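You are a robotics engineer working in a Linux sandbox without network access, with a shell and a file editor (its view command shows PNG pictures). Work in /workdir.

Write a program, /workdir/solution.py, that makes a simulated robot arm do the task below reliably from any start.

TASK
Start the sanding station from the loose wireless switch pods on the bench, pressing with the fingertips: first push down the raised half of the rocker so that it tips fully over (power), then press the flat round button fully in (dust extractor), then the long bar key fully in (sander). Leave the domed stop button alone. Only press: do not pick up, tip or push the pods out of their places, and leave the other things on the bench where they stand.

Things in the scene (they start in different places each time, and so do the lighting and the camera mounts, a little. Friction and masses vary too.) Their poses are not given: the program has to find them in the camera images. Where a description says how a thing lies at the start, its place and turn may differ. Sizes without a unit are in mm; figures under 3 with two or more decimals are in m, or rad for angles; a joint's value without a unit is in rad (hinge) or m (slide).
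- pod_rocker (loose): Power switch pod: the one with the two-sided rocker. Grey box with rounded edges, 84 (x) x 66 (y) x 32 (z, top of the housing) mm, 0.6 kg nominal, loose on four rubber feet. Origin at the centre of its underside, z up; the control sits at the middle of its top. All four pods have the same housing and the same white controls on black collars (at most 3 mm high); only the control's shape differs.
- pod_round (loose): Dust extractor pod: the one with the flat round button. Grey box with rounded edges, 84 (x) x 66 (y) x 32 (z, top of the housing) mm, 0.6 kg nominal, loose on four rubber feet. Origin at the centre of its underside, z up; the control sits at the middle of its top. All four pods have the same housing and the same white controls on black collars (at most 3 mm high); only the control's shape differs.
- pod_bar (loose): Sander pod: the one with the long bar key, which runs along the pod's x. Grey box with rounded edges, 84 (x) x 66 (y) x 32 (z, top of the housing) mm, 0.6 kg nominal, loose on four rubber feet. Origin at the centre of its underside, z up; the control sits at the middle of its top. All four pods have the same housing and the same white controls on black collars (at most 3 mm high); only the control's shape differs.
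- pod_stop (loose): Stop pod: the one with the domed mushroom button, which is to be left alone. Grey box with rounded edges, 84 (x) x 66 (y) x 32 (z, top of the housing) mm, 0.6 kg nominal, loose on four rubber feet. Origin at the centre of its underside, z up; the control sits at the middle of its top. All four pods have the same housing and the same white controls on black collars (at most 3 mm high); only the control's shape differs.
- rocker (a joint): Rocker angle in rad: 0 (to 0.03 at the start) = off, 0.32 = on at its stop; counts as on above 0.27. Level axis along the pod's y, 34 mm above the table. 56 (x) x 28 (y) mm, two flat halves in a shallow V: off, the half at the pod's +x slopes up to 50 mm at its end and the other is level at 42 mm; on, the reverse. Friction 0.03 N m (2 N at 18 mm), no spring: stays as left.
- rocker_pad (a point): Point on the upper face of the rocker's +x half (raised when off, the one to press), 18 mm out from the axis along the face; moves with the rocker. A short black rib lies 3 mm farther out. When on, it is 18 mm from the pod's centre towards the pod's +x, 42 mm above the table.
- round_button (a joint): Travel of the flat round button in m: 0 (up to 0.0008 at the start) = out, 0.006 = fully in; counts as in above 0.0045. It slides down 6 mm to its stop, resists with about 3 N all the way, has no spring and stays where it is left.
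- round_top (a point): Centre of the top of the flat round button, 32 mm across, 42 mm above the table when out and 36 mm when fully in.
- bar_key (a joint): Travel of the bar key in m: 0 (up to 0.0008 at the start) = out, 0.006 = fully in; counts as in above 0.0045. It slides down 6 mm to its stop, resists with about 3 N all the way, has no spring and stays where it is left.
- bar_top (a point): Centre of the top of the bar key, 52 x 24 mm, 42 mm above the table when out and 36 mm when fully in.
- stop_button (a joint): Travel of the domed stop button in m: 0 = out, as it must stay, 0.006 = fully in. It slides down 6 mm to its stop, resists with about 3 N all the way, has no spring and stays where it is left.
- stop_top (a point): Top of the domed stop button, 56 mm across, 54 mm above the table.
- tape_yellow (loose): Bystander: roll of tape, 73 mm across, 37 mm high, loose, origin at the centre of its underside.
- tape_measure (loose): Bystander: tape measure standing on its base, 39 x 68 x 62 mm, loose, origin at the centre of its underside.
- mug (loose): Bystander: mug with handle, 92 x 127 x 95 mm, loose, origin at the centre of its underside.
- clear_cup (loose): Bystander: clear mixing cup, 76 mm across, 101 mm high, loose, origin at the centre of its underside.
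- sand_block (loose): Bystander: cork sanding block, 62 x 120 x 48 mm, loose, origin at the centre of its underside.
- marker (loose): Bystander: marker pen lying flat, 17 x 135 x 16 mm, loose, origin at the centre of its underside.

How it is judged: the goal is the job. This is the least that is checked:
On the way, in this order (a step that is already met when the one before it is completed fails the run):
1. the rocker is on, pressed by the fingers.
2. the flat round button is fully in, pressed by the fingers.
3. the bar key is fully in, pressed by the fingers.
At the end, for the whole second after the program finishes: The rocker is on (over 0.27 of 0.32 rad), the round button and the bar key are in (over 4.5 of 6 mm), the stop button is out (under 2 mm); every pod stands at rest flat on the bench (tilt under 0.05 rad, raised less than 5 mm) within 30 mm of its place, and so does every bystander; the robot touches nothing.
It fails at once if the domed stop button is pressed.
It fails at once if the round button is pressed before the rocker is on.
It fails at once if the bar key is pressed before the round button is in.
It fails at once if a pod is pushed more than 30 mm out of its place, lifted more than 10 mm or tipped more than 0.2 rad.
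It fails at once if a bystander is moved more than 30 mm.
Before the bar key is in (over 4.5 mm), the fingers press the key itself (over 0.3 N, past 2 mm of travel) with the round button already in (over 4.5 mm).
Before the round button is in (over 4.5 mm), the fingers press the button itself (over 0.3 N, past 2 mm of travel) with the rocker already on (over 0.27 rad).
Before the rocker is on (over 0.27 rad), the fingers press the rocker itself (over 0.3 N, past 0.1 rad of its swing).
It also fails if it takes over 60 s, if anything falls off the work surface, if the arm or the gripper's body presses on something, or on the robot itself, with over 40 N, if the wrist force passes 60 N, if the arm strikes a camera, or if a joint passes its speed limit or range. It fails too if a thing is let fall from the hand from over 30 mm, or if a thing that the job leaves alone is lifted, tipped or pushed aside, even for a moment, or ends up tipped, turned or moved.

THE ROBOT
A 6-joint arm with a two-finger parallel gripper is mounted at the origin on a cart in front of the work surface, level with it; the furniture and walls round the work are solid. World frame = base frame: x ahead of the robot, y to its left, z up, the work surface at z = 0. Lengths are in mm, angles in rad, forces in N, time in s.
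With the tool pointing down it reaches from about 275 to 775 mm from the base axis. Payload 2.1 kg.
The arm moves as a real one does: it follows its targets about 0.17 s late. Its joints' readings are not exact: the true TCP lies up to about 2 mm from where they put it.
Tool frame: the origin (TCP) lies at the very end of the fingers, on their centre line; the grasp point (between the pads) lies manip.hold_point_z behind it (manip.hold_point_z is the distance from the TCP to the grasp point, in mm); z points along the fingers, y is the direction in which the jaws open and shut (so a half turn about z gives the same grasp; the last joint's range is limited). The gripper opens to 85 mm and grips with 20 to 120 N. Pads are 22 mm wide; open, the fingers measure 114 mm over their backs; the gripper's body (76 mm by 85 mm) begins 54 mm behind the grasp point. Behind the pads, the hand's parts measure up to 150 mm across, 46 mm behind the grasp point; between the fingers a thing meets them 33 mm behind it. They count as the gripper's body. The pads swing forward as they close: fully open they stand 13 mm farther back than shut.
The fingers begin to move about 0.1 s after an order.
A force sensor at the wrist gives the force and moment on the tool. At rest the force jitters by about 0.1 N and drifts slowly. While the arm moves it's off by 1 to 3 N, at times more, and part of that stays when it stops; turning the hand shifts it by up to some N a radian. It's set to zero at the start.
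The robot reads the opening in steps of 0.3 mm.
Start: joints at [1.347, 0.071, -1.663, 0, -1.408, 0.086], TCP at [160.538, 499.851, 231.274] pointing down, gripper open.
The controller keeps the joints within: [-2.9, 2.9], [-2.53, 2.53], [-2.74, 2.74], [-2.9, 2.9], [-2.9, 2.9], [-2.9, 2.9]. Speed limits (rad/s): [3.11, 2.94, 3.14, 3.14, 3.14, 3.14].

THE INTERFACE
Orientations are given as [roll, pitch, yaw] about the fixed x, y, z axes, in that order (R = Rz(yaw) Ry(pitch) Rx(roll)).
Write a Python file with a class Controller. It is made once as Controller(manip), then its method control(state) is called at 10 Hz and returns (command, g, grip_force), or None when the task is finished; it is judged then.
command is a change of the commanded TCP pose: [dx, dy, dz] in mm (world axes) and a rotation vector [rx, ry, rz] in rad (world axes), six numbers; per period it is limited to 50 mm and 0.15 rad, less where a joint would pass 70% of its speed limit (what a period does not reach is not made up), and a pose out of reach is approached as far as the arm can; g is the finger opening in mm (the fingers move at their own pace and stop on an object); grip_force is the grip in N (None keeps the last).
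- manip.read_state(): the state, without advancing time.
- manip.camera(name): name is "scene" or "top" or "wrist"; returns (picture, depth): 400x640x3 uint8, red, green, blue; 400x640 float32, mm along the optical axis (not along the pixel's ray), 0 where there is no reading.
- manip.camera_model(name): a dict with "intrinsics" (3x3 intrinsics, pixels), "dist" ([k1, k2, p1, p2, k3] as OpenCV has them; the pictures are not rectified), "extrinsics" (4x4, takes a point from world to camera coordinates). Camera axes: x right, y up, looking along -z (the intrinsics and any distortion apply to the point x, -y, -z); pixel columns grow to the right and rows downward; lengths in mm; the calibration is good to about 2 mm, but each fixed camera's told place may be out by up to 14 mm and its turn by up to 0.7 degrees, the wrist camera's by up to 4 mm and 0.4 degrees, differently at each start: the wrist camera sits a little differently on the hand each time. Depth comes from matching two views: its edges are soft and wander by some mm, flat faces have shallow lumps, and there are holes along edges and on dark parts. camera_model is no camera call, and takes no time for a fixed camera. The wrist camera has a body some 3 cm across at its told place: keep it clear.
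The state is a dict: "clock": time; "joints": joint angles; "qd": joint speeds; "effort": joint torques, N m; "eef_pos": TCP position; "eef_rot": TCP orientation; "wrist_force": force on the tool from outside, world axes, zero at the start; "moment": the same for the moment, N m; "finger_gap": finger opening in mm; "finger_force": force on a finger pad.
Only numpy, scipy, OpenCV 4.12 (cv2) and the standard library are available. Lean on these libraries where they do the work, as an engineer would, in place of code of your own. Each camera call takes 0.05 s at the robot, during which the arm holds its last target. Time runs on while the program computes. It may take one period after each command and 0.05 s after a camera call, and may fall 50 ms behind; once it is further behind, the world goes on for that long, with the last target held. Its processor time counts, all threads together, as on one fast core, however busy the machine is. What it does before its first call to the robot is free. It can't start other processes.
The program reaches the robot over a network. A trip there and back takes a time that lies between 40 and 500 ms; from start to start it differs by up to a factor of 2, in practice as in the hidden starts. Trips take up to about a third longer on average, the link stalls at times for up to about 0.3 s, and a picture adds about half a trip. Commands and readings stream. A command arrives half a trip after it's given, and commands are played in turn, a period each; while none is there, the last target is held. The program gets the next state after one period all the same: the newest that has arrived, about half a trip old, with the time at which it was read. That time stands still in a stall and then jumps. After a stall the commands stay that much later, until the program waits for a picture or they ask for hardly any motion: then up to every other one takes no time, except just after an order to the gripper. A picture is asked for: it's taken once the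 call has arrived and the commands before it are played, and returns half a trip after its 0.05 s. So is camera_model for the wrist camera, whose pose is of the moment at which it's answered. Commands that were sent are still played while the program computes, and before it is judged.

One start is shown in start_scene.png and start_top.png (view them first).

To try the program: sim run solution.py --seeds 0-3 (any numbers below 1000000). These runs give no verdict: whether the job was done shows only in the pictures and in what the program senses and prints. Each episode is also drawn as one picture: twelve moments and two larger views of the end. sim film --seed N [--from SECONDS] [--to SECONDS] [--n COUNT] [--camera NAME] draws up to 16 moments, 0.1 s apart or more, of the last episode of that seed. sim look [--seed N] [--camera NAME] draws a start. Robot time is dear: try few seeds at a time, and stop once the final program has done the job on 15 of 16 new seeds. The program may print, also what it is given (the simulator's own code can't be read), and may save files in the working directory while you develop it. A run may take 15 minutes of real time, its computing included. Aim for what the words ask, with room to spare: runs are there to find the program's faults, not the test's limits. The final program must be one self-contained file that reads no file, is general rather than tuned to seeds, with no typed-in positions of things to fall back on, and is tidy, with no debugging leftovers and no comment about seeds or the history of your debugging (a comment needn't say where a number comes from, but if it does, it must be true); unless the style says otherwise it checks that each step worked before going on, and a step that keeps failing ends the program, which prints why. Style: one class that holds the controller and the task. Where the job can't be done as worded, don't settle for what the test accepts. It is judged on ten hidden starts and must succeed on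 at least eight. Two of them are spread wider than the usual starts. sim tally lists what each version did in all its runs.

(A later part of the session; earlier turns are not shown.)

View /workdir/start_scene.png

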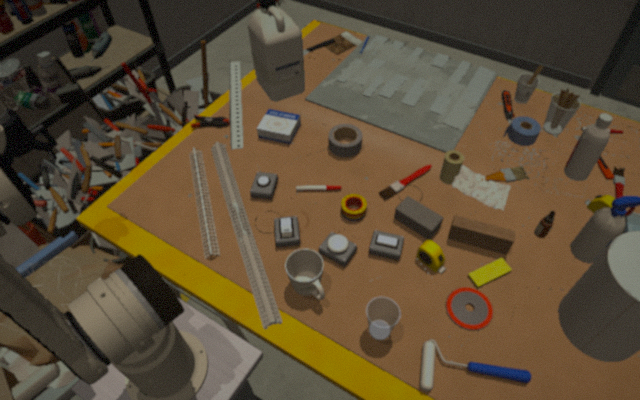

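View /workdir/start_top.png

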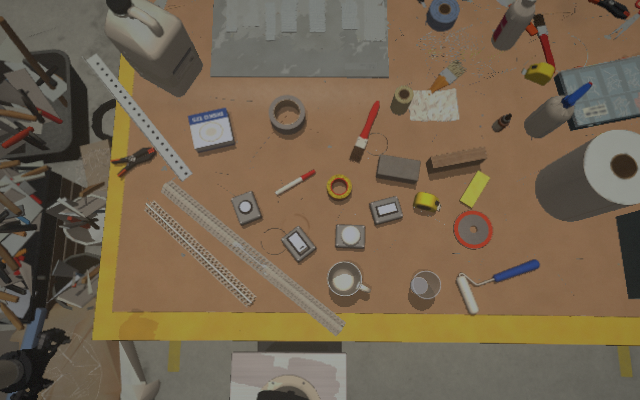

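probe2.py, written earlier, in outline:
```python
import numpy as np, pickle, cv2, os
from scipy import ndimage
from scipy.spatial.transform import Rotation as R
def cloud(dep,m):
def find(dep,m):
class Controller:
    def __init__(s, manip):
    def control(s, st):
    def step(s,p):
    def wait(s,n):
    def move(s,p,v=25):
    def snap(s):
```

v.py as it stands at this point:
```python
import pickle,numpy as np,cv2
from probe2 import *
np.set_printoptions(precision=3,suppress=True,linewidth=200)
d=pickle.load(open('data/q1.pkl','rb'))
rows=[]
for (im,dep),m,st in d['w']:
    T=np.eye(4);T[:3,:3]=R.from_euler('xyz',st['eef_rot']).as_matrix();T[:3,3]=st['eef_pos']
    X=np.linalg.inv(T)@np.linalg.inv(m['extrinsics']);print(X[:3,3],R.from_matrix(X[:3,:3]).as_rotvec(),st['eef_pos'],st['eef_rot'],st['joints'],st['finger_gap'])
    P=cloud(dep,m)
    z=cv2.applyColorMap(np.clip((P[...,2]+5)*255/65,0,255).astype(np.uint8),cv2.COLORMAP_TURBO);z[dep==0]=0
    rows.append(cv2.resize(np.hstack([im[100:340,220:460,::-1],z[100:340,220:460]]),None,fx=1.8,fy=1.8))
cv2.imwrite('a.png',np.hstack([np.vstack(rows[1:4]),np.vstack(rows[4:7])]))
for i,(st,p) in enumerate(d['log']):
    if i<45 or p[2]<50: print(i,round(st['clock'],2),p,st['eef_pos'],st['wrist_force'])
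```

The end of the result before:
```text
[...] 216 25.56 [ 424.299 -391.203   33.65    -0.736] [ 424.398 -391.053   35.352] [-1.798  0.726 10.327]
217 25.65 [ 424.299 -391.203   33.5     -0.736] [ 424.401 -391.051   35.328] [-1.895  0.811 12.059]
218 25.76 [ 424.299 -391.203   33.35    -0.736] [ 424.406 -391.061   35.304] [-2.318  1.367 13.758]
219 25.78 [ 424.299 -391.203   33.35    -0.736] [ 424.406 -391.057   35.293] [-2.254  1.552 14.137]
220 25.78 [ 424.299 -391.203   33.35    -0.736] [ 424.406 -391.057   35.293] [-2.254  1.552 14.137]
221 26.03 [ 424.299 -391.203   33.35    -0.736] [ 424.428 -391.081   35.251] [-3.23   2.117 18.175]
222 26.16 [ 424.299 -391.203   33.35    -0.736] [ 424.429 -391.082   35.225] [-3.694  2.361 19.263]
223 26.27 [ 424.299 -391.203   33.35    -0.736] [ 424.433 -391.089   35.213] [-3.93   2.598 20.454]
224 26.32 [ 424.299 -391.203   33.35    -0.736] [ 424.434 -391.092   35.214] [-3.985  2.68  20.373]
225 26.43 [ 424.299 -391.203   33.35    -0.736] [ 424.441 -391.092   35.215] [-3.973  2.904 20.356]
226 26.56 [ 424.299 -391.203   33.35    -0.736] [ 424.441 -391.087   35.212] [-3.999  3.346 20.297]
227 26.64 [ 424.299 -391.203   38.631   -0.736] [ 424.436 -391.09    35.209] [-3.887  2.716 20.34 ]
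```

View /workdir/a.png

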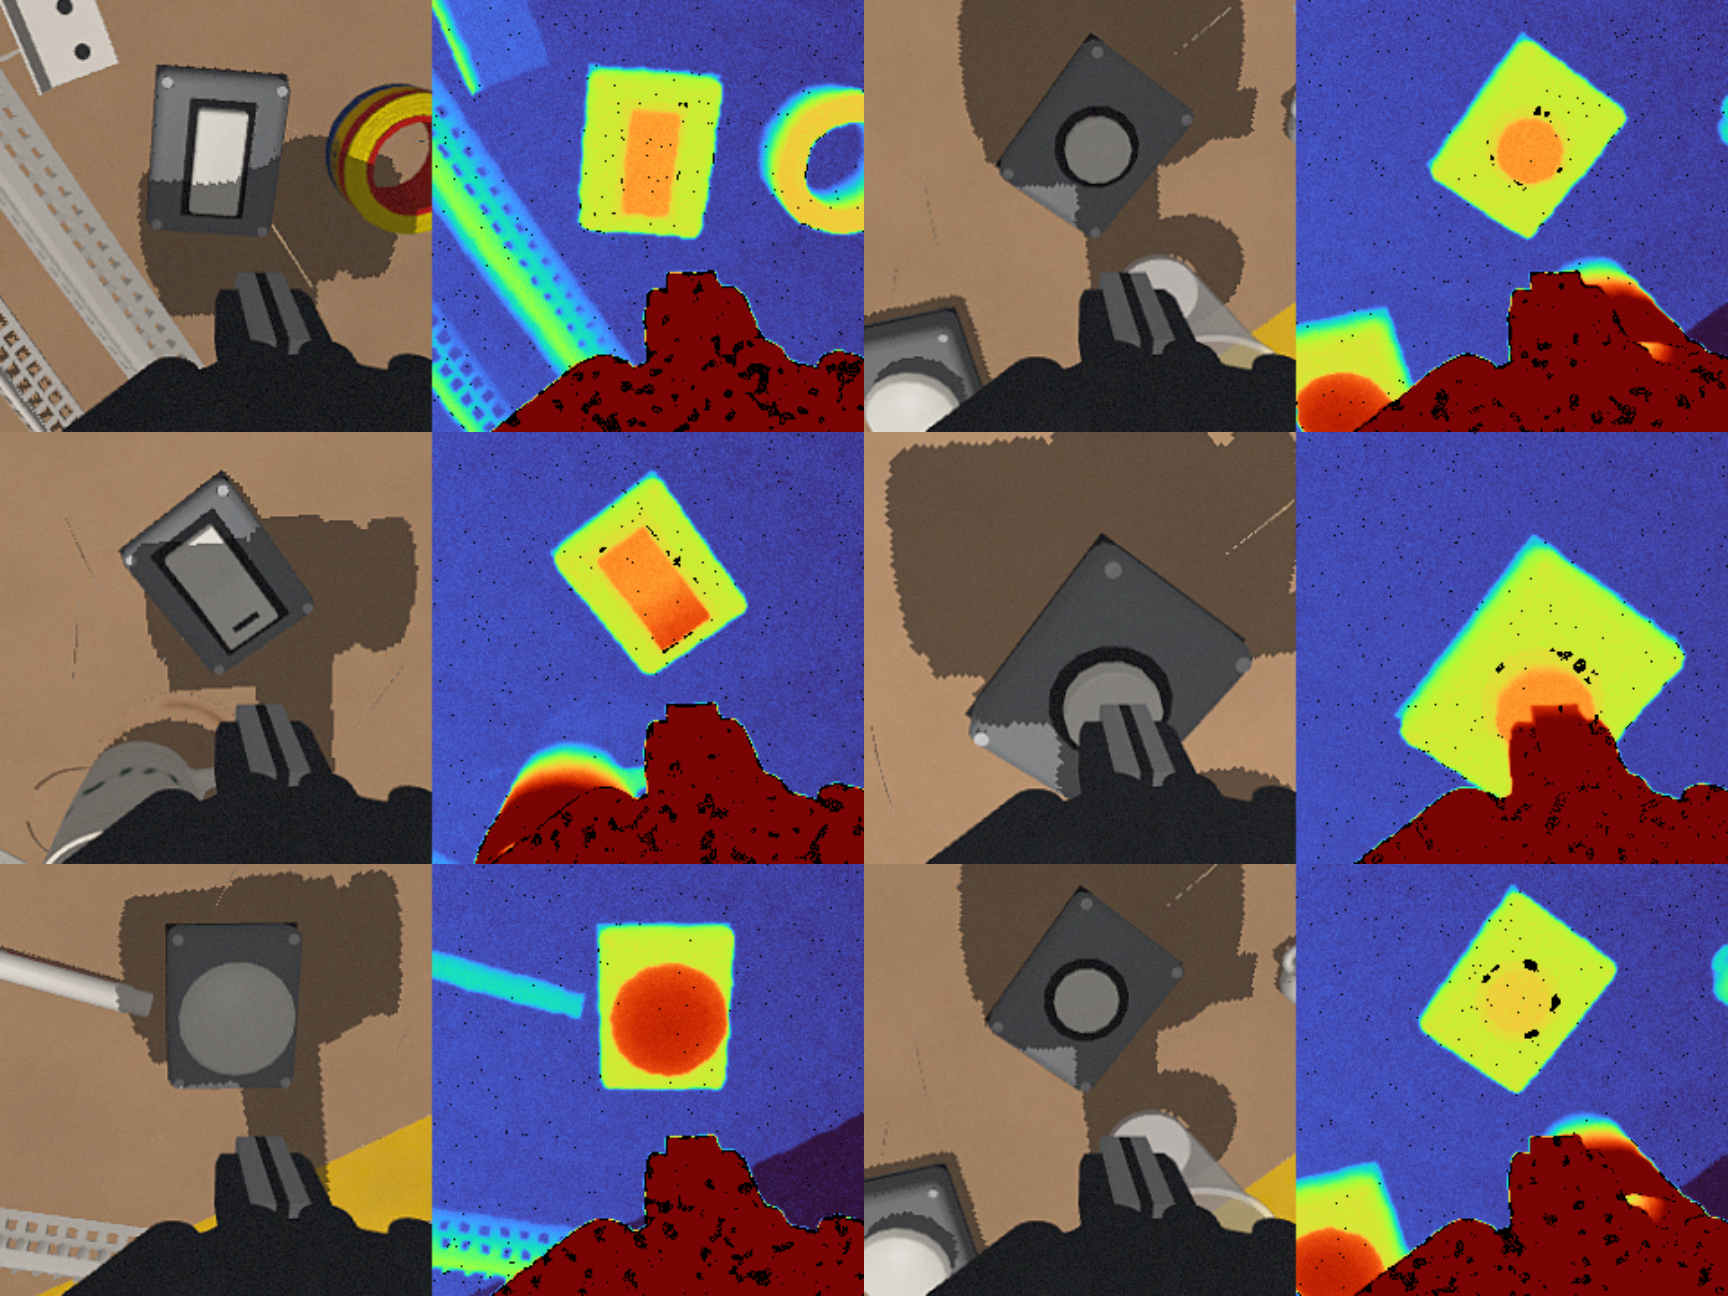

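```bash
cd /workdir; cat > v.py <<'E'
import pickle,numpy as np,cv2
from probe2 import *
np.set_printoptions(precision=1,suppress=True,linewidth=220)
d=pickle.load(open('data/q1.pkl','rb'))
ims=[]
for n,((im,dep),m,st) in enumerate(d['w']):
    if n in(0,5): continue
    Rm=R.from_euler('xyz',st['eef_rot']).as_matrix()
    P=cloud(dep,m)[dep>0];T=(P-st['eef_pos'])@Rm
    if n<3:
      for z in range(-36,6,3):
        k=(abs(T[:,2]-z)<1.5)&(abs(T[:,0])<22)&(abs(T[:,1])<25)
        if k.sum():
            x=np.percentile(T[k,0],[10,50,90]);k2=k&(T[:,0]>x[2]-2.5)
            print(z,k.sum(),x,np.percentile(T[k,1],[2,50,98]),np.percentile(T[k2,1],[2,50,98]))
    if n==1:
        I=np.zeros((600,1200,3),np.uint8);C=im[dep>0][:,::-1]
        k=(abs(T[:,0])<40)&(abs(T[:,1])<29)&(T[:,2]<14)&(T[:,2]>-44)
        for t,c in zip(T[k],C[k]):
            c=tuple(int(min(255,60+2*int(v))) for v in c)
            cv2.circle(I,(int(300+t[1]*10),int(450+t[2]*10)),2,c,-1);cv2.circle(I,(int(900+t[0]*10),int(450+t[2]*10)),2,c,-1)
        cv2.imwrite('a.png',I)
    c=st['eef_pos'][:2]+25*Rm[:2,0]
    Q=P[(abs(P[:,:2]-c).max(1)<90)&(P[:,2]>26)&(P[:,2]<60)]
    M=np.zeros((181,181),np.uint8);ij=np.round(Q[:,:2]-c+90).astype(int);M[ij[:,0],ij[:,1]]=1
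    M=cv2.morphologyEx(M,cv2.MORPH_CLOSE,np.ones((3,3)));M=ndimage.binary_fill_holes(M);L,_=ndimage.label(M)
    (a,b),(w,h),an=cv2.minAreaRect(np.argwhere(L==L[90,90]).astype('f4'))
    an=np.radians(an+(90 if h>w else 0));c=c+[a-90,b-90];print('pod',c,w,h,an)
    U=(P[:,:2]-c)@np.array([[np.cos(an),-np.sin(an)],[np.sin(an),np.cos(an)]])
    for ax in(0,1):
        print(np.array([np.median(P[(abs(U[:,ax]-t)<1.5)&(abs(U[:,1-ax])<5)&(P[:,2]<70),2]) for t in range(-42,43,3)]))
E
python3 v.py 2>/dev/null
```

View /workdir/a.png

```text
-36 169 [5.5 9.3 9.9] [-14.1   1.5  17.9] [-4.7  2.   9. ]
-33 197 [5.4 9.4 9.9] [-12.    0.8  13.4] [-4.2  2.3  9. ]
-30 207 [5.  9.  9.8] [-11.1   0.1  14.4] [-4.2  1.9  8.7]
-27 203 [5.  7.  9.9] [-11.2  -0.8  14.5] [-4.   1.7  8.7]
-24 197 [5.  8.9 9.9] [-11.3   0.   14.6] [-4.   2.4  8.9]
-21 205 [4.9 7.5 9.9] [-11.2  -0.1  15.8] [-4.3  2.3  9.1]
-18 185 [4.3 6.1 9.9] [-11.4  -1.3  15.5] [-4.4  1.7  9.1]
-15 158 [4.8 6.2 9.9] [-11.2  -0.9  16.7] [-4.5  0.3  8.7]
-12 115 [5.3 7.4 9.7] [-10.4   0.1  15.8] [-4.5  1.1  7.9]
-9 108 [4.9 8.9 9.6] [-11.    1.1  14.1] [-4.3  1.9  7.6]
-6 44 [3.1 8.6 9.3] [-10.7   0.6  17.3] [-4.4  1.1  8.1]
-3 15 [-8.7  1.9  8.1] [-10.5   0.2  22. ] [-1.3  3.   7.1]
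0 17 [-9.7  1.1  5.8] [-10.   13.4  19.9] [2.6 3.8 4.8]
3 9 [-4.6  3.7  4.4] [-9.5 -2.3 10.1] [-2.3  7.9 10.3]
pod [635.4 233.6] 84.27603912353516 66.06353759765625 0.2749098468847437
[23.1 30.4 31.7 32.  33.2 38.4 41.3 41.3 41.4 41.4 41.1 41.3 41.5 41.3 41.1 41.3 41.1 41.2 41.1 41.3 41.1 41.2 40.5 33.6 32.3 31.9 31.5 30.4 17. ]
[-0.3  2.2 12.5 27.2 30.6 31.7 31.8 31.8 32.  33.1 39.7 40.9 41.2 41.3 41.1 41.3 41.6 41.1 36.8 33.2 32.  31.8 31.9 31.7 30.8 25.5  0.5  0.5  0.4]
-36 169 [ 5.4  9.3 10. ] [-15.    1.5  14.4] [-6.1  1.8 12.9]
-33 177 [5.1 9.2 9.9] [-11.2   1.1  15.4] [-4.2  2.9  9.3]
-30 206 [4.9 8.8 9.9] [-11.1   0.4  14.6] [-4.1  1.6  8.7]
-27 215 [4.9 8.  9.9] [-11.2  -0.5  14.6] [-4.   2.7  9.4]
-24 213 [ 4.9  8.7 10. ] [-11.2  -0.2  14.8] [-4.1  2.2  9.2]
-21 192 [ 4.8  6.2 10. ] [-11.2  -0.6  15.8] [-4.2  2.5  9.3]
-18 187 [ 4.5  8.6 10.1] [-11.2  -0.1  15.7] [-4.3  1.2  8.8]
-15 161 [ 5.2  8.5 10. ] [-11.    0.5  14.8] [-4.4  2.2  9.5]
-12 121 [5.2 8.2 9.7] [-10.4   1.8  16.3] [-4.5  2.3  9.6]
-9 107 [5.  8.9 9.6] [-10.7   1.2  14.7] [-4.5  1.2  7.7]
-6 45 [-5.   8.7  9.5] [-18.3  -0.8   8. ] [-4.3  1.3  7.7]
-3 22 [-8.4  3.   7.6] [-10.4   8.9  22.2] [-1.1  3.4  9.4]
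0 8 [2.3 6.  6.5] [ 1.5  4.9 13. ] [1.4 2.8 7.7]
3 18 [-2.   1.2  5. ] [-3.6  9.7 19.8] [-3.7  6.2  7.9]
pod [617.9 -42.4] 84.03707885742188 66.28667449951172 0.5880025328719031
[23.1 30.2 31.9 32.6 37.8 45.3 48.5 48.5 48.4 46.7 45.7 45.  43.8 42.8 42.4 42.4 42.3 42.2 42.3 42.3 42.5 42.8 42.5 40.7 33.6 32.7 31.9 30.5 16.9]
[-0.6 -0.5 -0.  20.1 30.5 31.6 31.6 31.8 32.9 34.7 42.3 42.3 42.3 42.5 42.6 42.8 42.4 42.7 42.7 35.2 33.3 32.  32.  31.8 30.7 21.9  8.3  0.4  0.1]
pod [ 377. -216.] 65.92198181152344 84.03855895996094 2.642245954458301
[20.5 30.4 31.6 31.7 32.  32.8 48.4 49.9 51.3 52.4 52.9 52.7 53.4 53.6 53.6 53.8 53.3 52.8 52.8 52.4 51.6 50.4 48.5 44.5 40.  32.1 32.  31.1 27.9]
[ 6.5  0.2  1.3 25.3 30.8 43.4 48.4 50.1 51.8 52.5 52.8 53.1 53.4 53.7 53.7 53.5 53.2 52.9 52.6 52.5 51.3 50.3 48.8 44.3 32.3 25.5 17.6  2.  -0.5]
pod [ 423.6 -390.7] 66.27225494384766 83.51822662353516 1.789465271463238
[23.9 30.5 31.6 31.5 31.4 31.8 31.6 32.3 33.4 39.8 41.8 42.  41.7 41.7 41.7 41.9 42.  42.  41.7 40.4 34.  32.4 32.1 32.1 32.3 32.2 31.8 30.7 24.2]
[-0.3 -0.3 -0.5 15.8 30.4 31.9 32.  32.6 33.7 38.9 42.  42.  41.8 41.7 41.7 41.9 41.8 42.  42.  41.3 35.8 32.9 31.9 31.6 30.3 24.3 16.3 11.6  6.2]
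pod [ 423.8 -390.9] 66.19307708740234 83.65479278564453 1.784857004091992
[22.3 30.2 31.6 31.5 31.5 31.6 31.9 32.3 33.5 34.8 35.6 35.8 35.5 35.8 35.9 35.9 36.1 36.1 35.9 35.4 34.  32.6 32.1 31.9 32.  32.1 31.8 30.8 24.9]
[-0.5 -0.3 -0.3 13.6 30.4 32.  32.1 32.1 33.9 34.5 35.7 35.9 36.  35.9 35.8 35.8 35.7 35.9 35.9 35.1 33.9 32.4 31.7 31.7 30.7 26.4 15.2 11.5  3.4]
```

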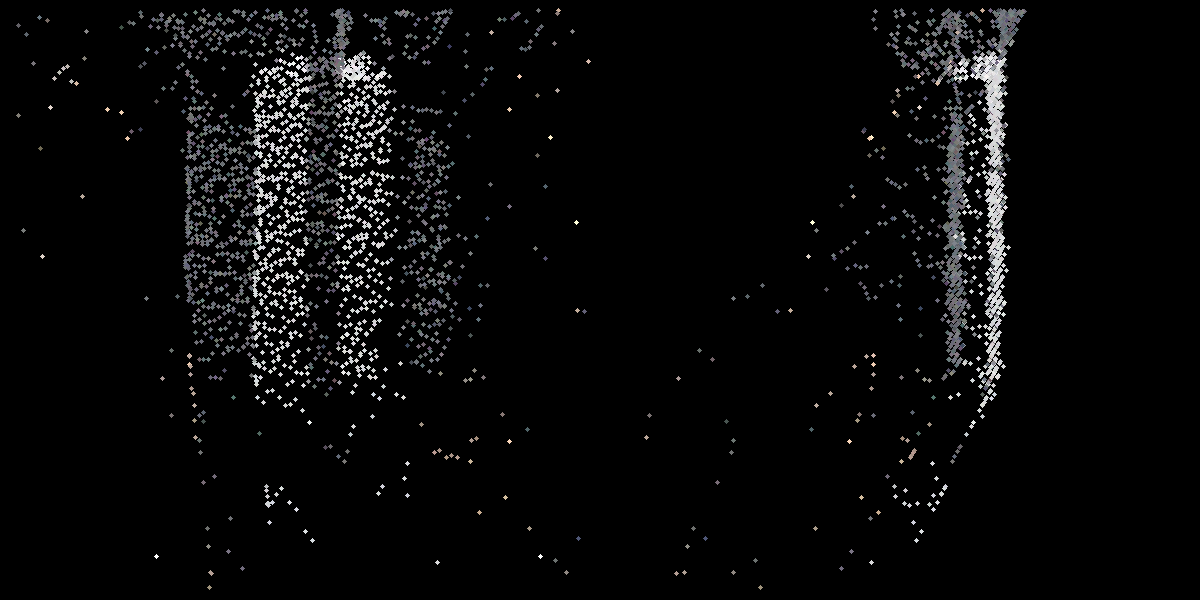

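```bash
cd /workdir; cat > solution.py <<'E'
"""Start the sanding station: rocker on, then round button in, then bar key in.

The top camera finds the pod-shaped boxes on the bench. The wrist camera then
tells, from the shape of the control in depth, which pod is which. Each control
is pressed with the shut fingertips until its stop is felt, and is measured again
with the wrist camera before the next one is begun.

Units are mm, rad, N and s. The tool always points down, so a pose is
[x, y, z, yaw].
"""
from types import SimpleNamespace

import cv2
import numpy as np
from scipy import ndimage
from scipy.spatial.transform import Rotation


class Controller:
    ORDER = ("rocker", "round button", "bar key")
    BY_BULK = ("round button", "bar key", "rocker", "stop button")

    # The pods.
    POD_SIZE = np.array([84.0, 66.0])
    HOUSING_TOP = 32.0
    BUTTON_OUT, BUTTON_IN = 42.0, 36.0
    ROCKER_RAISED, ROCKER_LEVEL = 50.0, 42.0
    ROCKER_SWING = 0.32
    ROCKER_ARM = 19.0       # from the pod's centre to where the stroke ends
    ROCKER_DRIFT = 0.5      # the raised half moves outward this far per mm down
    ROCKER_DONE, BUTTON_DONE = 0.285, 5.2
    # Height of each unpressed control over its housing at five spots of the pod.
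    SPOTS = np.array([[0, 0], [21, 0], [-21, 0], [0, 21], [0, -21]])
    SHAPES = {"rocker": (10.5, 16.5, 10, 0, 0),
              "round button": (10, 1, 1, 1, 1),
              "bar key": (10, 10, 10, 0, 0),
              "stop button": (22, 18, 18, 18, 18)}

    # The hand. Its parts are boxes, given by their lowest and highest corner
    # from the TCP: along the tool's x, to the left of that, and up.
    PAD_HALF_WIDTH = 11.0
    HAND = np.array([[[-18, -45, 35], [18, 45, 55]],        # fingers
                     [[-20, -75, 55], [20, 75, 140]],       # linkage
                     [[-43, -43, 72], [43, 43, 300]],       # body
                     [[40, -5, 120], [105, 50, 200]]])      # camera
    GRIP = 40.0

    # Motion. Steps are per control period.
    REACH = (285.0, 755.0)  # safely within reach at the travel height
    TRAVEL_HEIGHT = 145.0   # well over the tallest bystander
    VIEW_SETBACK = 45.0     # keeps the fingers from hiding the pod
    TRAVEL_STEP, VERTICAL_STEP, TURN_STEP = 40.0, 20.0, 0.11
    HOVER = 7.0
    STOP_FORCES = (7.0, 11.0, 15.0)     # felt as the stop, attempt by attempt

    def __init__(self, manip):
        self.manip = manip
        self.state = None
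        self.target = None          # the commanded pose
        self.wrist_rays = None
        self.wrist_mount = None     # wrist camera to tool, 4x4
        self.sites = []             # likely pods, as the top camera places them
        self.obstacles = None       # tall points, as the top camera places them
        self.top_error = np.zeros(2)    # add to the top camera's x, y
        self.script = self.run()

    def control(self, state):
        self.state = state
        command = next(self.script, None)
        return None if command is None else (command, 0.0, self.GRIP)

    # ------------------------------------------------------------------ task

    def run(self):
        """The whole job, as a generator of commands."""
        self.target = self.pose()
        try:
            self.survey()
            for kind in self.ORDER:
                pod = yield from self.find(kind)
                yield from self.operate(pod)
            print("Done: the sanding station is started.")
        except RuntimeError as error:
            print(f"Stopped: {error}.")
            yield from self.rise()

    def survey(self):
        """List the likely pods and the tall things that the top camera sees."""
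        model = self.manip.camera_model("wrist")
        self.wrist_rays = self.rays(model)
        self.wrist_mount = np.linalg.inv(model["extrinsics"] @ self.tool_frame())

        model = self.manip.camera_model("top")
        _, depth = self.manip.camera("top")
        points = self.cloud(depth, self.rays(model), np.linalg.inv(model["extrinsics"]))
        radius = np.hypot(points[:, 0], points[:, 1])
        points = self.level(points[(points[:, 0] > 0) & (radius > self.REACH[0] - 100)
                                   & (radius < self.REACH[1] + 180)])
        self.obstacles = points[points[:, 2] > 55]
        self.sites = [box for box in self.boxes(points, cell=3.0)
                      if np.linalg.norm(box.xy) < self.REACH[1] + 70]
        for site in self.sites:
            over_control = (abs(self.local(points, site)[:, :2]) < (28, 16)).all(axis=1)
            site.bulk = points[over_control, 2].sum() / max(over_control.sum(), 1)
            site.rank, site.kind = np.inf, None
        for rank, site in enumerate(sorted(self.sites[:4], key=lambda s: s.bulk)):
            site.rank = rank

    def find(self, kind):
        """Visit the sites, likeliest first, until the wrist camera sees this control."""
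        rank = self.BY_BULK.index(kind)
        sites = [site for site in self.sites if site.kind in (kind, None)]
        for site in sorted(sites, key=lambda s: (s.kind != kind, abs(s.rank - rank), s.rank)):
            pod = yield from self.inspect(site.xy + self.top_error)
            if pod is None or pod.kind is None:
                continue
            site.kind = pod.kind
            self.top_error = pod.xy - site.xy
            if pod.kind == kind:
                return pod
        raise RuntimeError(f"no pod with an unpressed {kind} was found")

    def operate(self, pod):
        """Press a control until the wrist camera shows it at its stop."""
        kind = pod.kind
        for stop_force in self.STOP_FORCES:
            yield from self.press(pod, kind, stop_force)
            seen = yield from self.inspect(pod.xy, pod.yaw)
            if seen is None:
                raise RuntimeError(f"the {kind} could not be seen after pressing it")
            if kind == "rocker":
                done, reading = seen.swing > self.ROCKER_DONE, f"{seen.swing:.3f} rad"
            else:
                done, reading = seen.travel > self.BUTTON_DONE, f"{seen.travel:.1f} mm"
            print(f"{kind}: at {reading}, pod moved {np.linalg.norm(seen.xy - pod.xy):.1f} mm")
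            if done:
                return
            pod = seen
        raise RuntimeError(f"the {kind} is short of its stop after "
                           f"{len(self.STOP_FORCES)} presses")

    def inspect(self, xy, known_yaw=None):
        """Measure the pod near xy from above; None if no whole pod is seen there."""
        for setback in (self.VIEW_SETBACK, 1.6 * self.VIEW_SETBACK):
            yaw, _ = self.clearest_yaw(np.r_[xy, self.BUTTON_IN])
            yield from self.move(self.overhead(xy - setback * self.heading(yaw), yaw))
            yield from self.settle()
            points = self.wrist_cloud()
            points = points[(abs(points[:, :2] - xy) < 140).all(axis=1)
                            & (points[:, 2] < self.TRAVEL_HEIGHT - 25)]
            if len(points) < 5000:
                continue
            points = self.level(points)
            near = [box for box in self.boxes(points, cell=2.0)
                    if np.linalg.norm(box.xy - xy) < 55]
            if near:
                pod = self.measure(points, near[0], known_yaw)
                if pod is not None:
                    return pod
                xy = near[0].xy
        return None

    def press(self, pod, kind, stop_force):
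        """Come down over the control, push it to its stop and rise again."""
        if kind == "rocker":
            outward = self.heading(pod.yaw)
            end = np.r_[pod.xy + self.ROCKER_ARM * outward, self.ROCKER_LEVEL]
            stroke = np.r_[self.ROCKER_DRIFT * outward, -1.0, 0.0]
            length = self.ROCKER_RAISED - self.ROCKER_LEVEL + self.HOVER
        else:
            end = np.r_[pod.xy, self.BUTTON_IN]
            stroke = np.array([0.0, 0.0, -1.0, 0.0])
            length = self.BUTTON_OUT - self.BUTTON_IN + self.HOVER
        yaw, clearance = self.clearest_yaw(end)
        if clearance < -5:
            raise RuntimeError(f"there is no room for the hand over the {kind}")
        start = np.r_[end, yaw] - length * stroke
        yield from self.move(self.overhead(start[:2], yaw))
        for _ in range(2):
            yield from self.move(start)
            yield from self.settle()
            if np.linalg.norm((self.pose() - start)[:3]) < 4:
                break
        else:
            raise RuntimeError(f"the arm cannot reach the {kind}")
        yield from self.push(stroke, length, stop_force)
        yield from self.rise()

    def push(self, stroke, length, stop_force):
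        """Advance until the stop is felt, which is expected `length` farther down.

        The target leads the last reported height by only a little, least near
        the stop. That keeps the force low even when the readings come late.
        """
        start, start_height = self.target.copy(), self.pose()[2]
        zero = self.state["wrist_force"][2]
        sent = 0.0
        while sent < length + 5 and self.state["wrist_force"][2] - zero < stop_force:
            reached = start_height - self.pose()[2]
            allowed = np.clip(length - 2.5, reached + 0.9, reached + 3.0)
            sent += np.clip(allowed - sent, 0.03, 0.7)
            yield self.step(start + sent * stroke)

    def clearest_yaw(self, tcp):
        """A yaw with room for the hand at this TCP and little turning; also that room."""
        points = self.obstacles + np.r_[self.top_error, -tcp[2]]
        points = points[np.linalg.norm(points[:, :2] - tcp[:2], axis=1) < 170]
        options = []
        for yaw in np.arctan2(tcp[1], tcp[0]) + np.radians(np.arange(-90, 91, 10)):
            seen = self.local(points, SimpleNamespace(xy=tcp[:2], yaw=yaw))[:, None]
            gaps = np.maximum(self.HAND[:, 0] - seen, seen - self.HAND[:, 1]).max(axis=2)
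            options.append((yaw, gaps.min(initial=35.0)))
        return max(options, key=lambda o: o[1] - 4 * abs(o[0] - self.target[3]))

    # ---------------------------------------------------------------- motion

    def pose(self):
        return np.r_[self.state["eef_pos"], self.state["eef_rot"][2]]

    def overhead(self, xy, yaw):
        """The pose within reach, at the travel height, that is nearest to xy."""
        radius = np.linalg.norm(xy)
        return np.r_[xy * np.clip(radius, *self.REACH) / radius, self.TRAVEL_HEIGHT, yaw]

    def step(self, pose):
        """The command that takes the target to this pose."""
        dx, dy, dz, turn = pose - self.target
        self.target = pose
        return [dx, dy, dz, 0.0, 0.0, turn]

    def move(self, pose):
        """Take the target smoothly to a pose, on an arc about the base."""
        first, last = (np.r_[np.hypot(p[0], p[1]), np.arctan2(p[1], p[0]), p[2:]]
                       for p in (self.target, pose))
        out, swing, up, turn = last - first
        periods = max(np.hypot(out, swing * max(first[0], last[0])) / self.TRAVEL_STEP,
                      abs(up) / self.VERTICAL_STEP,
                      max(abs(swing), abs(turn), abs(turn - swing)) / self.TURN_STEP)
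        count = int(periods * np.pi / 2) + 3
        for phase in np.linspace(0, np.pi, count + 1)[1:]:
            radius, bearing, z, yaw = first + (last - first) * (1 - np.cos(phase)) / 2
            yield self.step(np.r_[radius * self.heading(bearing), z, yaw])

    def rise(self):
        yield from self.move(self.overhead(self.target[:2], self.target[3]))

    def settle(self):
        """Wait until the arm rests at its target; if it falls short, go on from there."""
        for _ in range(25):
            yield self.step(self.target)
            error = self.pose() - self.target
            if np.linalg.norm(error[:3]) < 2 and np.abs(self.state["qd"]).max() < 0.01:
                return
        error[3] = (error[3] + np.pi) % (2 * np.pi) - np.pi
        self.target = self.target + error

    # ---------------------------------------------------------------- vision

    def tool_frame(self):
        """Tool to world, 4x4, from the newest reading."""
        state = self.manip.read_state()
        frame = np.eye(4)
        frame[:3, :3] = Rotation.from_euler("xyz", state["eef_rot"]).as_matrix()
        frame[:3, 3] = state["eef_pos"]
        return frame

    def wrist_cloud(self):
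        """World points from the wrist camera.

        The side of the shut pads is in view and its place on the tool is known,
        so it shows how far the camera sits sideways from its told place.
        """
        _, depth = self.manip.camera("wrist")
        tool = self.tool_frame()
        points = self.cloud(depth, self.wrist_rays, self.wrist_mount)
        fingers = points[(abs(points - (0, 0, -21)) < (20, 20, 8)).all(axis=1)]
        if len(fingers) > 200:
            pads = fingers[abs(fingers[:, 0] - np.percentile(fingers[:, 0], 85)) < 1.5]
            error = np.array([np.median(pads[:, 0]) - self.PAD_HALF_WIDTH,
                              np.percentile(pads[:, 1], (5, 95)).mean(), 0.0])
            if np.linalg.norm(error) < 8:
                points -= error
        return points @ tool[:3, :3].T + tool[:3, 3]

    def boxes(self, points, cell):
        """Places (xy, yaw) where a box of a pod's size stands free, best match first."""
        corner = points[:, :2].min(axis=0)
        index = np.round((points[:, :2] - corner) / cell).astype(int)
        heights = np.full(index.max(axis=0) + 1, -np.inf)
        np.maximum.at(heights, tuple(index.T), points[:, 2])
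        heights = heights[tuple(ndimage.distance_transform_edt(
            np.isinf(heights), return_distances=False, return_indices=True))]
        raised = np.float32(heights > self.HOUSING_TOP - 11)
        pod_high = raised * (heights < self.HOUSING_TOP + 26)

        half = int(70 / cell)
        grid = cell * np.stack(np.mgrid[-half:half + 1, -half:half + 1], axis=-1)
        yaws = np.radians(np.arange(0, 180, 7.5))
        scores = []
        for yaw in yaws:
            edge = (abs(grid @ self.axes(yaw)) - self.POD_SIZE / 2).max(axis=2)
            inside, around = np.float32(edge < -2), np.float32((edge > 3) & (edge < 11))
            scores.append(cv2.filter2D(pod_high, -1, inside / inside.sum())
                          - cv2.filter2D(raised, -1, around / around.sum()))
        scores = np.array(scores)
        best = scores.max(axis=0)
        found = []
        while len(found) < 6 and best.max() > 0.55:
            i, j = np.unravel_index(best.argmax(), best.shape)
            found.append(SimpleNamespace(xy=corner + cell * np.array([i, j]),
                                         yaw=yaws[scores[:, i, j].argmax()]))
            cv2.circle(best, (int(j), int(i)), int(60 / cell), 0, -1)
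        return found

    def measure(self, points, box, known_yaw):
        """A pod's exact place and its control's kind and position; None if it is no pod.

        Its yaw points along the known yaw, or else to the control's higher end.
        """
        near = (abs(self.local(points, box)[:, :2]) < self.POD_SIZE / 2 + 5).all(axis=1)
        points = points[near & (points[:, 2] > self.HOUSING_TOP - 5)
                        & (points[:, 2] < self.HOUSING_TOP + 28)]
        if len(points) < 1500:
            return None
        centre, size, degrees = cv2.minAreaRect(np.float32(points[:, :2]))
        if (abs(np.sort(size)[::-1] - self.POD_SIZE) > 6).any():
            return None
        pod = SimpleNamespace(xy=np.array(centre),
                              yaw=np.radians(degrees + 90 * (size[1] > size[0])))
        if known_yaw is None:
            backwards = self.slope(self.local(points, pod)) < 0
        else:
            backwards = np.cos(pod.yaw - known_yaw) < 0
        pod.yaw += np.pi * backwards

        top = self.local(points, pod)
        corners = (abs(abs(top[:, :2]) - (30, 24)) < (6, 3)).all(axis=1)
        patches = [corners] + [(abs(top[:, :2] - spot) < 3).all(axis=1) for spot in self.SPOTS]
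        if not all(patch.any() for patch in patches):
            return None
        housing, *spots = (np.median(top[patch, 2]) for patch in patches)
        shape = np.array(spots) - housing
        pod.kind = next((kind for kind, heights in self.SHAPES.items()
                         if abs(shape - heights).max() < 3), None)
        middle = np.median(top[(abs(top[:, :2]) < 8).all(axis=1), 2])
        pod.travel = self.BUTTON_OUT - self.HOUSING_TOP - (middle - housing)
        pod.swing = self.ROCKER_SWING / 2 - self.slope(top)
        return pod

    @staticmethod
    def slope(top):
        """Mean rise of a control along the pod's x, from points in the pod's frame."""
        x, _, z = top[(abs(top[:, :2]) < (19, 9)).all(axis=1)].T
        return np.arctan(np.linalg.lstsq(np.c_[x, np.ones(len(x))], z, rcond=None)[0][0])

    @staticmethod
    def level(points):
        """The points with z measured from the plane of the bench."""
        basis = np.c_[points[:, :2], np.ones(len(points))]
        sample, z = basis[::7], points[::7, 2]
        plane = np.array([0.0, 0.0, np.median(z[abs(z) < 35])])
        for tolerance in (15, 8, 4, 3):
            bench = abs(z - sample @ plane) < tolerance
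            plane = np.linalg.lstsq(sample[bench], z[bench], rcond=None)[0]
        return np.c_[points[:, :2], points[:, 2] - basis @ plane]

    @staticmethod
    def rays(model):
        """Each pixel's ray in camera coordinates, at unit depth."""
        pixels = np.stack(np.meshgrid(np.arange(640.0), np.arange(400.0)), axis=-1)
        flat = cv2.undistortPoints(pixels.reshape(-1, 1, 2), model["intrinsics"], model["dist"])
        return np.dstack([flat.reshape(pixels.shape), np.ones(pixels.shape[:2])]) * (1, -1, -1)

    @staticmethod
    def cloud(depth, rays, frame):
        """The points of a depth picture, taken from the camera into another frame."""
        valid = depth > 0
        return (rays[valid] * depth[valid, None]) @ frame[:3, :3].T + frame[:3, 3]

    @classmethod
    def local(cls, points, place):
        """Points in the upright frame at place.xy that is turned by place.yaw."""
        return np.c_[(points[:, :2] - place.xy) @ cls.axes(place.yaw), points[:, 2]]

    @classmethod
    def axes(cls, yaw):
        return np.c_[cls.heading(yaw), cls.heading(yaw + np.pi / 2)]

    @staticmethod
    def heading(yaw):
        return np.array([np.cos(yaw), np.sin(yaw)])
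E
cat > hooks.py <<'E'

import pickle, os
Base=Controller
class Controller(Base):
    def __init__(s,m):
        super().__init__(m); s.D={'cam':[],'log':[],'push':[]}
        np.set_printoptions(precision=1,suppress=True,linewidth=200)
        class M:
            def camera(_,n):
                r=m.camera(n); s.D['cam'].append((n,r,m.read_state())); return r
            def camera_model(_,n):
                r=m.camera_model(n); s.D[n]=r; return r
            def read_state(_): return m.read_state()
        s.manip=M()
    def control(s,st):
        r=super().control(st); s.D['log'].append((st,s.target.copy()))
        if r is None:
            s.D['sites']=s.sites; s.D['mount']=s.wrist_mount
            print([(x.xy.round(),round(float(x.bulk),1),x.rank,x.kind) for x in s.sites])
            n='/workdir/data/r_%d_%d.pkl'%tuple(s.sites[0].xy); print(n)
            pickle.dump(s.D,open(n,'wb'))
        return r
    def measure(s,*a):
        p=super().measure(*a)
        print(' t=%.1f'%s.state['clock'], p and (p.kind,p.xy,'yaw %.2f travel %.2f swing %.3f'%(p.yaw,p.travel,p.swing)),s.top_error); return p
    def push(s,stroke,length,f):
        t=s.state['clock'];z=s.state['wrist_force'].copy();i=len(s.D['log'])
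        yield from super().push(stroke,length,f)
        s.D['push'].append((i,len(s.D['log'])))
        print('  push %.1fs'%(s.state['clock']-t),s.pose(),s.target,s.state['wrist_force']-z,'clear %.2f %.0f'%s.clearest_yaw(s.target[:3]),'q6 %.2f'%s.state['joints'][5])
E
cat solution.py hooks.py > dev.py; sim run dev.py --seeds 0-1
```

```text
seed 0: ran (38.79 s, 1.21 s of it while the program computed)
  peaks (forces smoothed over 0.04 s; joint_speed as a share of its limit): {'wrist_N': 17.96, 'joint_speed': 0.19}
  printed:
     t=5.2 ('rocker', array([619.1, -41.2]), 'yaw 3.73 travel -0.71 swing 0.007') [0. 0.]
      push 3.6s [603.  -51.9  41.3   1.1] [602.1 -52.5  39.3   1.1] [-0.8  1.7  9.9] clear 1.13 17 q6 -1.15
     t=13.4 (None, array([619.1, -40.7]), 'yaw 3.74 travel -0.86 swing 0.345') [-10.9  -1.1]
    rocker: at 0.345 rad, pod moved 0.5 mm
     t=16.6 ('round button', array([ 426. , -390.4]), 'yaw 4.93 travel -0.10 swing 0.119') [-10.9  -1.1]
      push 3.3s [ 426.1 -390.2   35.4   -0.2] [ 426.  -390.4   34.3   -0.2] [-1.6  1.8  8.8] clear -0.22 28 q6 -0.44
     t=24.5 (None, array([ 425.9, -390.2]), 'yaw 4.93 travel 5.95 swing 0.157') [-6.  -2.3]
    round button: at 5.9 mm, pod moved 0.3 mm
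     t=28.9 ('bar key', array([636. , 235.9]), 'yaw 3.42 travel 0.62 swing 0.159') [-6.  -2.3]
      push 3.4s [636.2 236.1  35.4  -0.2] [636.  235.9  33.4  -0.2] [-2.2 -0.8  7.7] clear -0.17 35 q6 0.59
     t=36.9 (None, array([636.5, 236. ]), 'yaw 3.42 travel 5.93 swing 0.160') [-12.   0.]
    bar key: at 5.9 mm, pod moved 0.4 mm
    Done: the sanding station is started.
    [(array([648., 236.]), 38.8, 1, 'bar key'), (array([ 387., -214.]), 48.5, 3, None), (array([ 432., -388.]), 37.5, 0, 'round button'), (array([630., -40.]), 42.9, 2, 'rocker'), (array([ 684., -298.]), 48.4, inf, None), (array([681., 143.]), 13.1, inf, None)]
    /workdir/data/r_648_235.pkl
seed 1: ran (34.31 s, 1.2 s of it while the program computed)
  peaks (forces smoothed over 0.04 s; joint_speed as a share of its limit): {'wrist_N': 17.66, 'joint_speed': 0.22}
  printed:
     t=4.7 ('rocker', array([556.5, -71.5]), 'yaw 2.45 travel -0.72 swing -0.017') [0. 0.]
      push 3.5s [541.6 -58.8  41.3   1.3] [540.8 -58.5  39.4   1.3] [-0.8 -2.2  9. ] clear 1.29 35 q6 -1.31
     t=12.7 (None, array([556.6, -71.5]), 'yaw 2.44 travel -0.66 swing 0.348') [  7.5 -19. ]
    rocker: at 0.348 rad, pod moved 0.1 mm
     t=14.5 ('round button', array([ 604.2, -199. ]), 'yaw 6.02 travel 0.23 swing 0.139') [  7.5 -19. ]
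      push 3.2s [ 604.3 -198.8   35.4    1.3] [ 604.2 -199.    33.4    1.3] [-2.6  0.8  9.8] clear 1.25 35 q6 -1.50
     t=22.2 (None, array([ 604. , -198.7]), 'yaw 6.02 travel 5.96 swing 0.155') [ 10.2 -20.5]
    round button: at 6.0 mm, pod moved 0.3 mm
     t=24.7 ('bar key', array([636.4, 152.5]), 'yaw 2.22 travel 0.11 swing 0.160') [ 10.2 -20.5]
      push 3.2s [636.5 152.7  35.4   1.3] [636.4 152.5  33.4   1.3] [-2.2 -0.1  8.7] clear 1.28 35 q6 -0.98
     t=32.4 (None, array([636.2, 152.5]), 'yaw 2.22 travel 5.90 swing 0.161') [  9.4 -17. ]
    bar key: at 5.9 mm, pod moved 0.2 mm
    Done: the sanding station is started.
    [(array([ 594., -178.]), 36.0, 0, 'round button'), (array([ 450., -220.]), 50.6, 3, None), (array([627., 170.]), 39.4, 1, 'bar key'), (array([549., -52.]), 41.5, 2, 'rocker'), (array([ 684., -280.]), 47.0, inf, None), (array([636.,  29.]), 13.2, inf, None)]
    /workdir/data/r_594_-178.pkl
seed 0 drawn, picture: /workdir/pics/film_4_0.png
seed 1 drawn, picture: /workdir/pics/film_4_1.png
2 run
```

View /workdir/pics/film_4_0.png

```bash
cd /workdir; cat > replay.py <<'E'
import pickle,sys,numpy as np,glob
from solution import Controller as C
np.set_printoptions(precision=1,suppress=True,linewidth=220)
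def views(f):
    D=pickle.load(open(f,'rb'))
    for n,r,st in D['cam'][1:]:
        class M:
            camera=lambda s,n:r
            read_state=lambda s:st
        c=C(M());c.wrist_rays=c.rays(D['wrist']);c.wrist_mount=D['mount']
        P=c.wrist_cloud();xy=st['eef_pos'][:2]+45*c.heading(st['eef_rot'][2])
        T=c.tool_frame();err=(c.cloud(r[1],c.wrist_rays,T@c.wrist_mount)[0]-P[0])@T[:3,:3]
        P=c.level(P[(abs(P[:,:2]-xy)<140).all(1)&(P[:,2]<120)])
        b=[b for b in c.boxes(P,2.) if np.linalg.norm(b.xy-xy)<55]
        pod=c.measure(P,b[0],None) if b else None
        yield c,P,pod,err
if __name__=='__main__':
  for f in sorted(glob.glob('data/r_*')):
    for k,(c,P,pod,err) in enumerate(views(f)):
        print(err,end=' ')
        if k<2:
            U=c.local(P,pod);print(round(pod.swing,3),np.array([np.median(U[(abs(U[:,0]-t)<1)&(abs(U[:,1])<8),2]) for t in range(-26,27,2)]))
    print()
E
python3 replay.py
```

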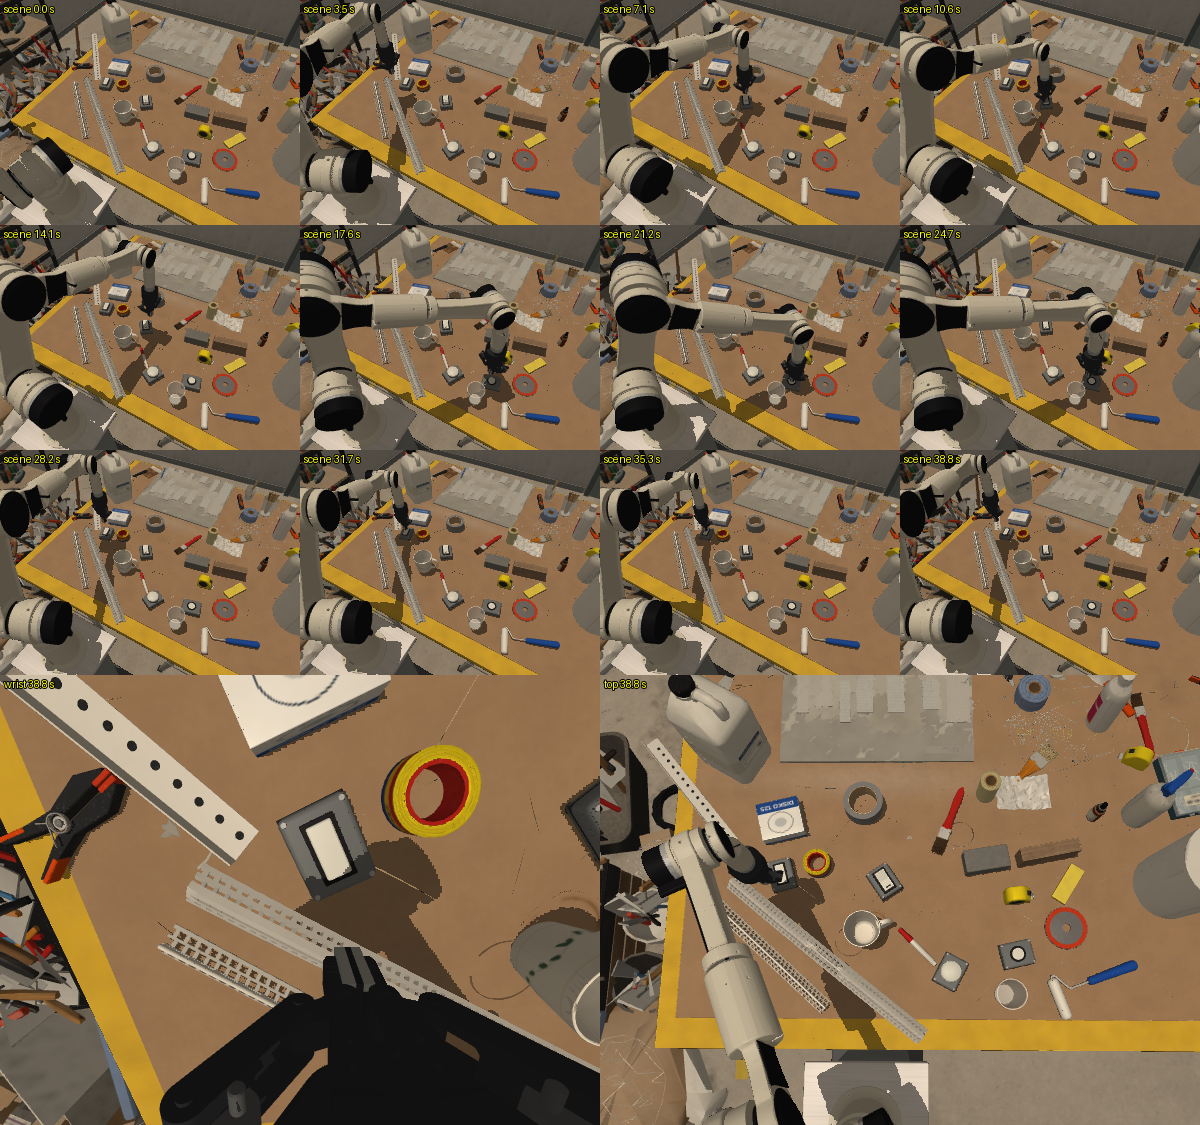

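```text
[-0.8 -2.  -0. ] -0.017 [42.7 42.3 42.5 42.2 42.6 42.4 42.3 42.  42.  42.1 42.4 42.5 42.  42.3 43.  43.7 44.4 45.  45.7 46.5 47.1 48.3 48.6 48.8 49.4 49.2 44.9]
[-0.8 -1.9 -0. ] -0.028 [41.9 42.1 42.7 42.8 42.1 42.1 41.9 41.8 41.9 41.9 41.8 42.1 41.8 42.4 43.2 43.9 44.4 45.2 45.9 46.5 47.3 47.9 48.6 49.2 49.8 49.  44.4]
[-0.8 -2.   0. ] [-0.8 -1.9 -0. ] [-0.7 -2.1 -0. ] [-0.8 -1.9  0. ] 
[-1.3  2.2 -0. ] 0.007 [42.7 42.7 42.9 42.7 42.7 42.3 42.3 42.5 42.4 42.4 42.1 42.3 42.  42.5 43.1 43.6 44.3 44.8 45.2 45.9 46.5 47.3 48.5 48.5 49.  49.2 46. ]
[-1.3  2.1  0. ] -0.025 [42.1 42.  42.7 42.6 42.1 42.1 41.9 42.2 41.9 42.  41.9 41.9 42.3 42.8 43.3 44.  44.4 45.3 45.9 46.5 47.3 48.1 48.5 49.1 49.7 49.6 44.7]
[-1.3  2.3  0. ] [-1.3  2.3  0. ] [-1.4  2.2  0. ] [-1.4  2.2  0. ]
```

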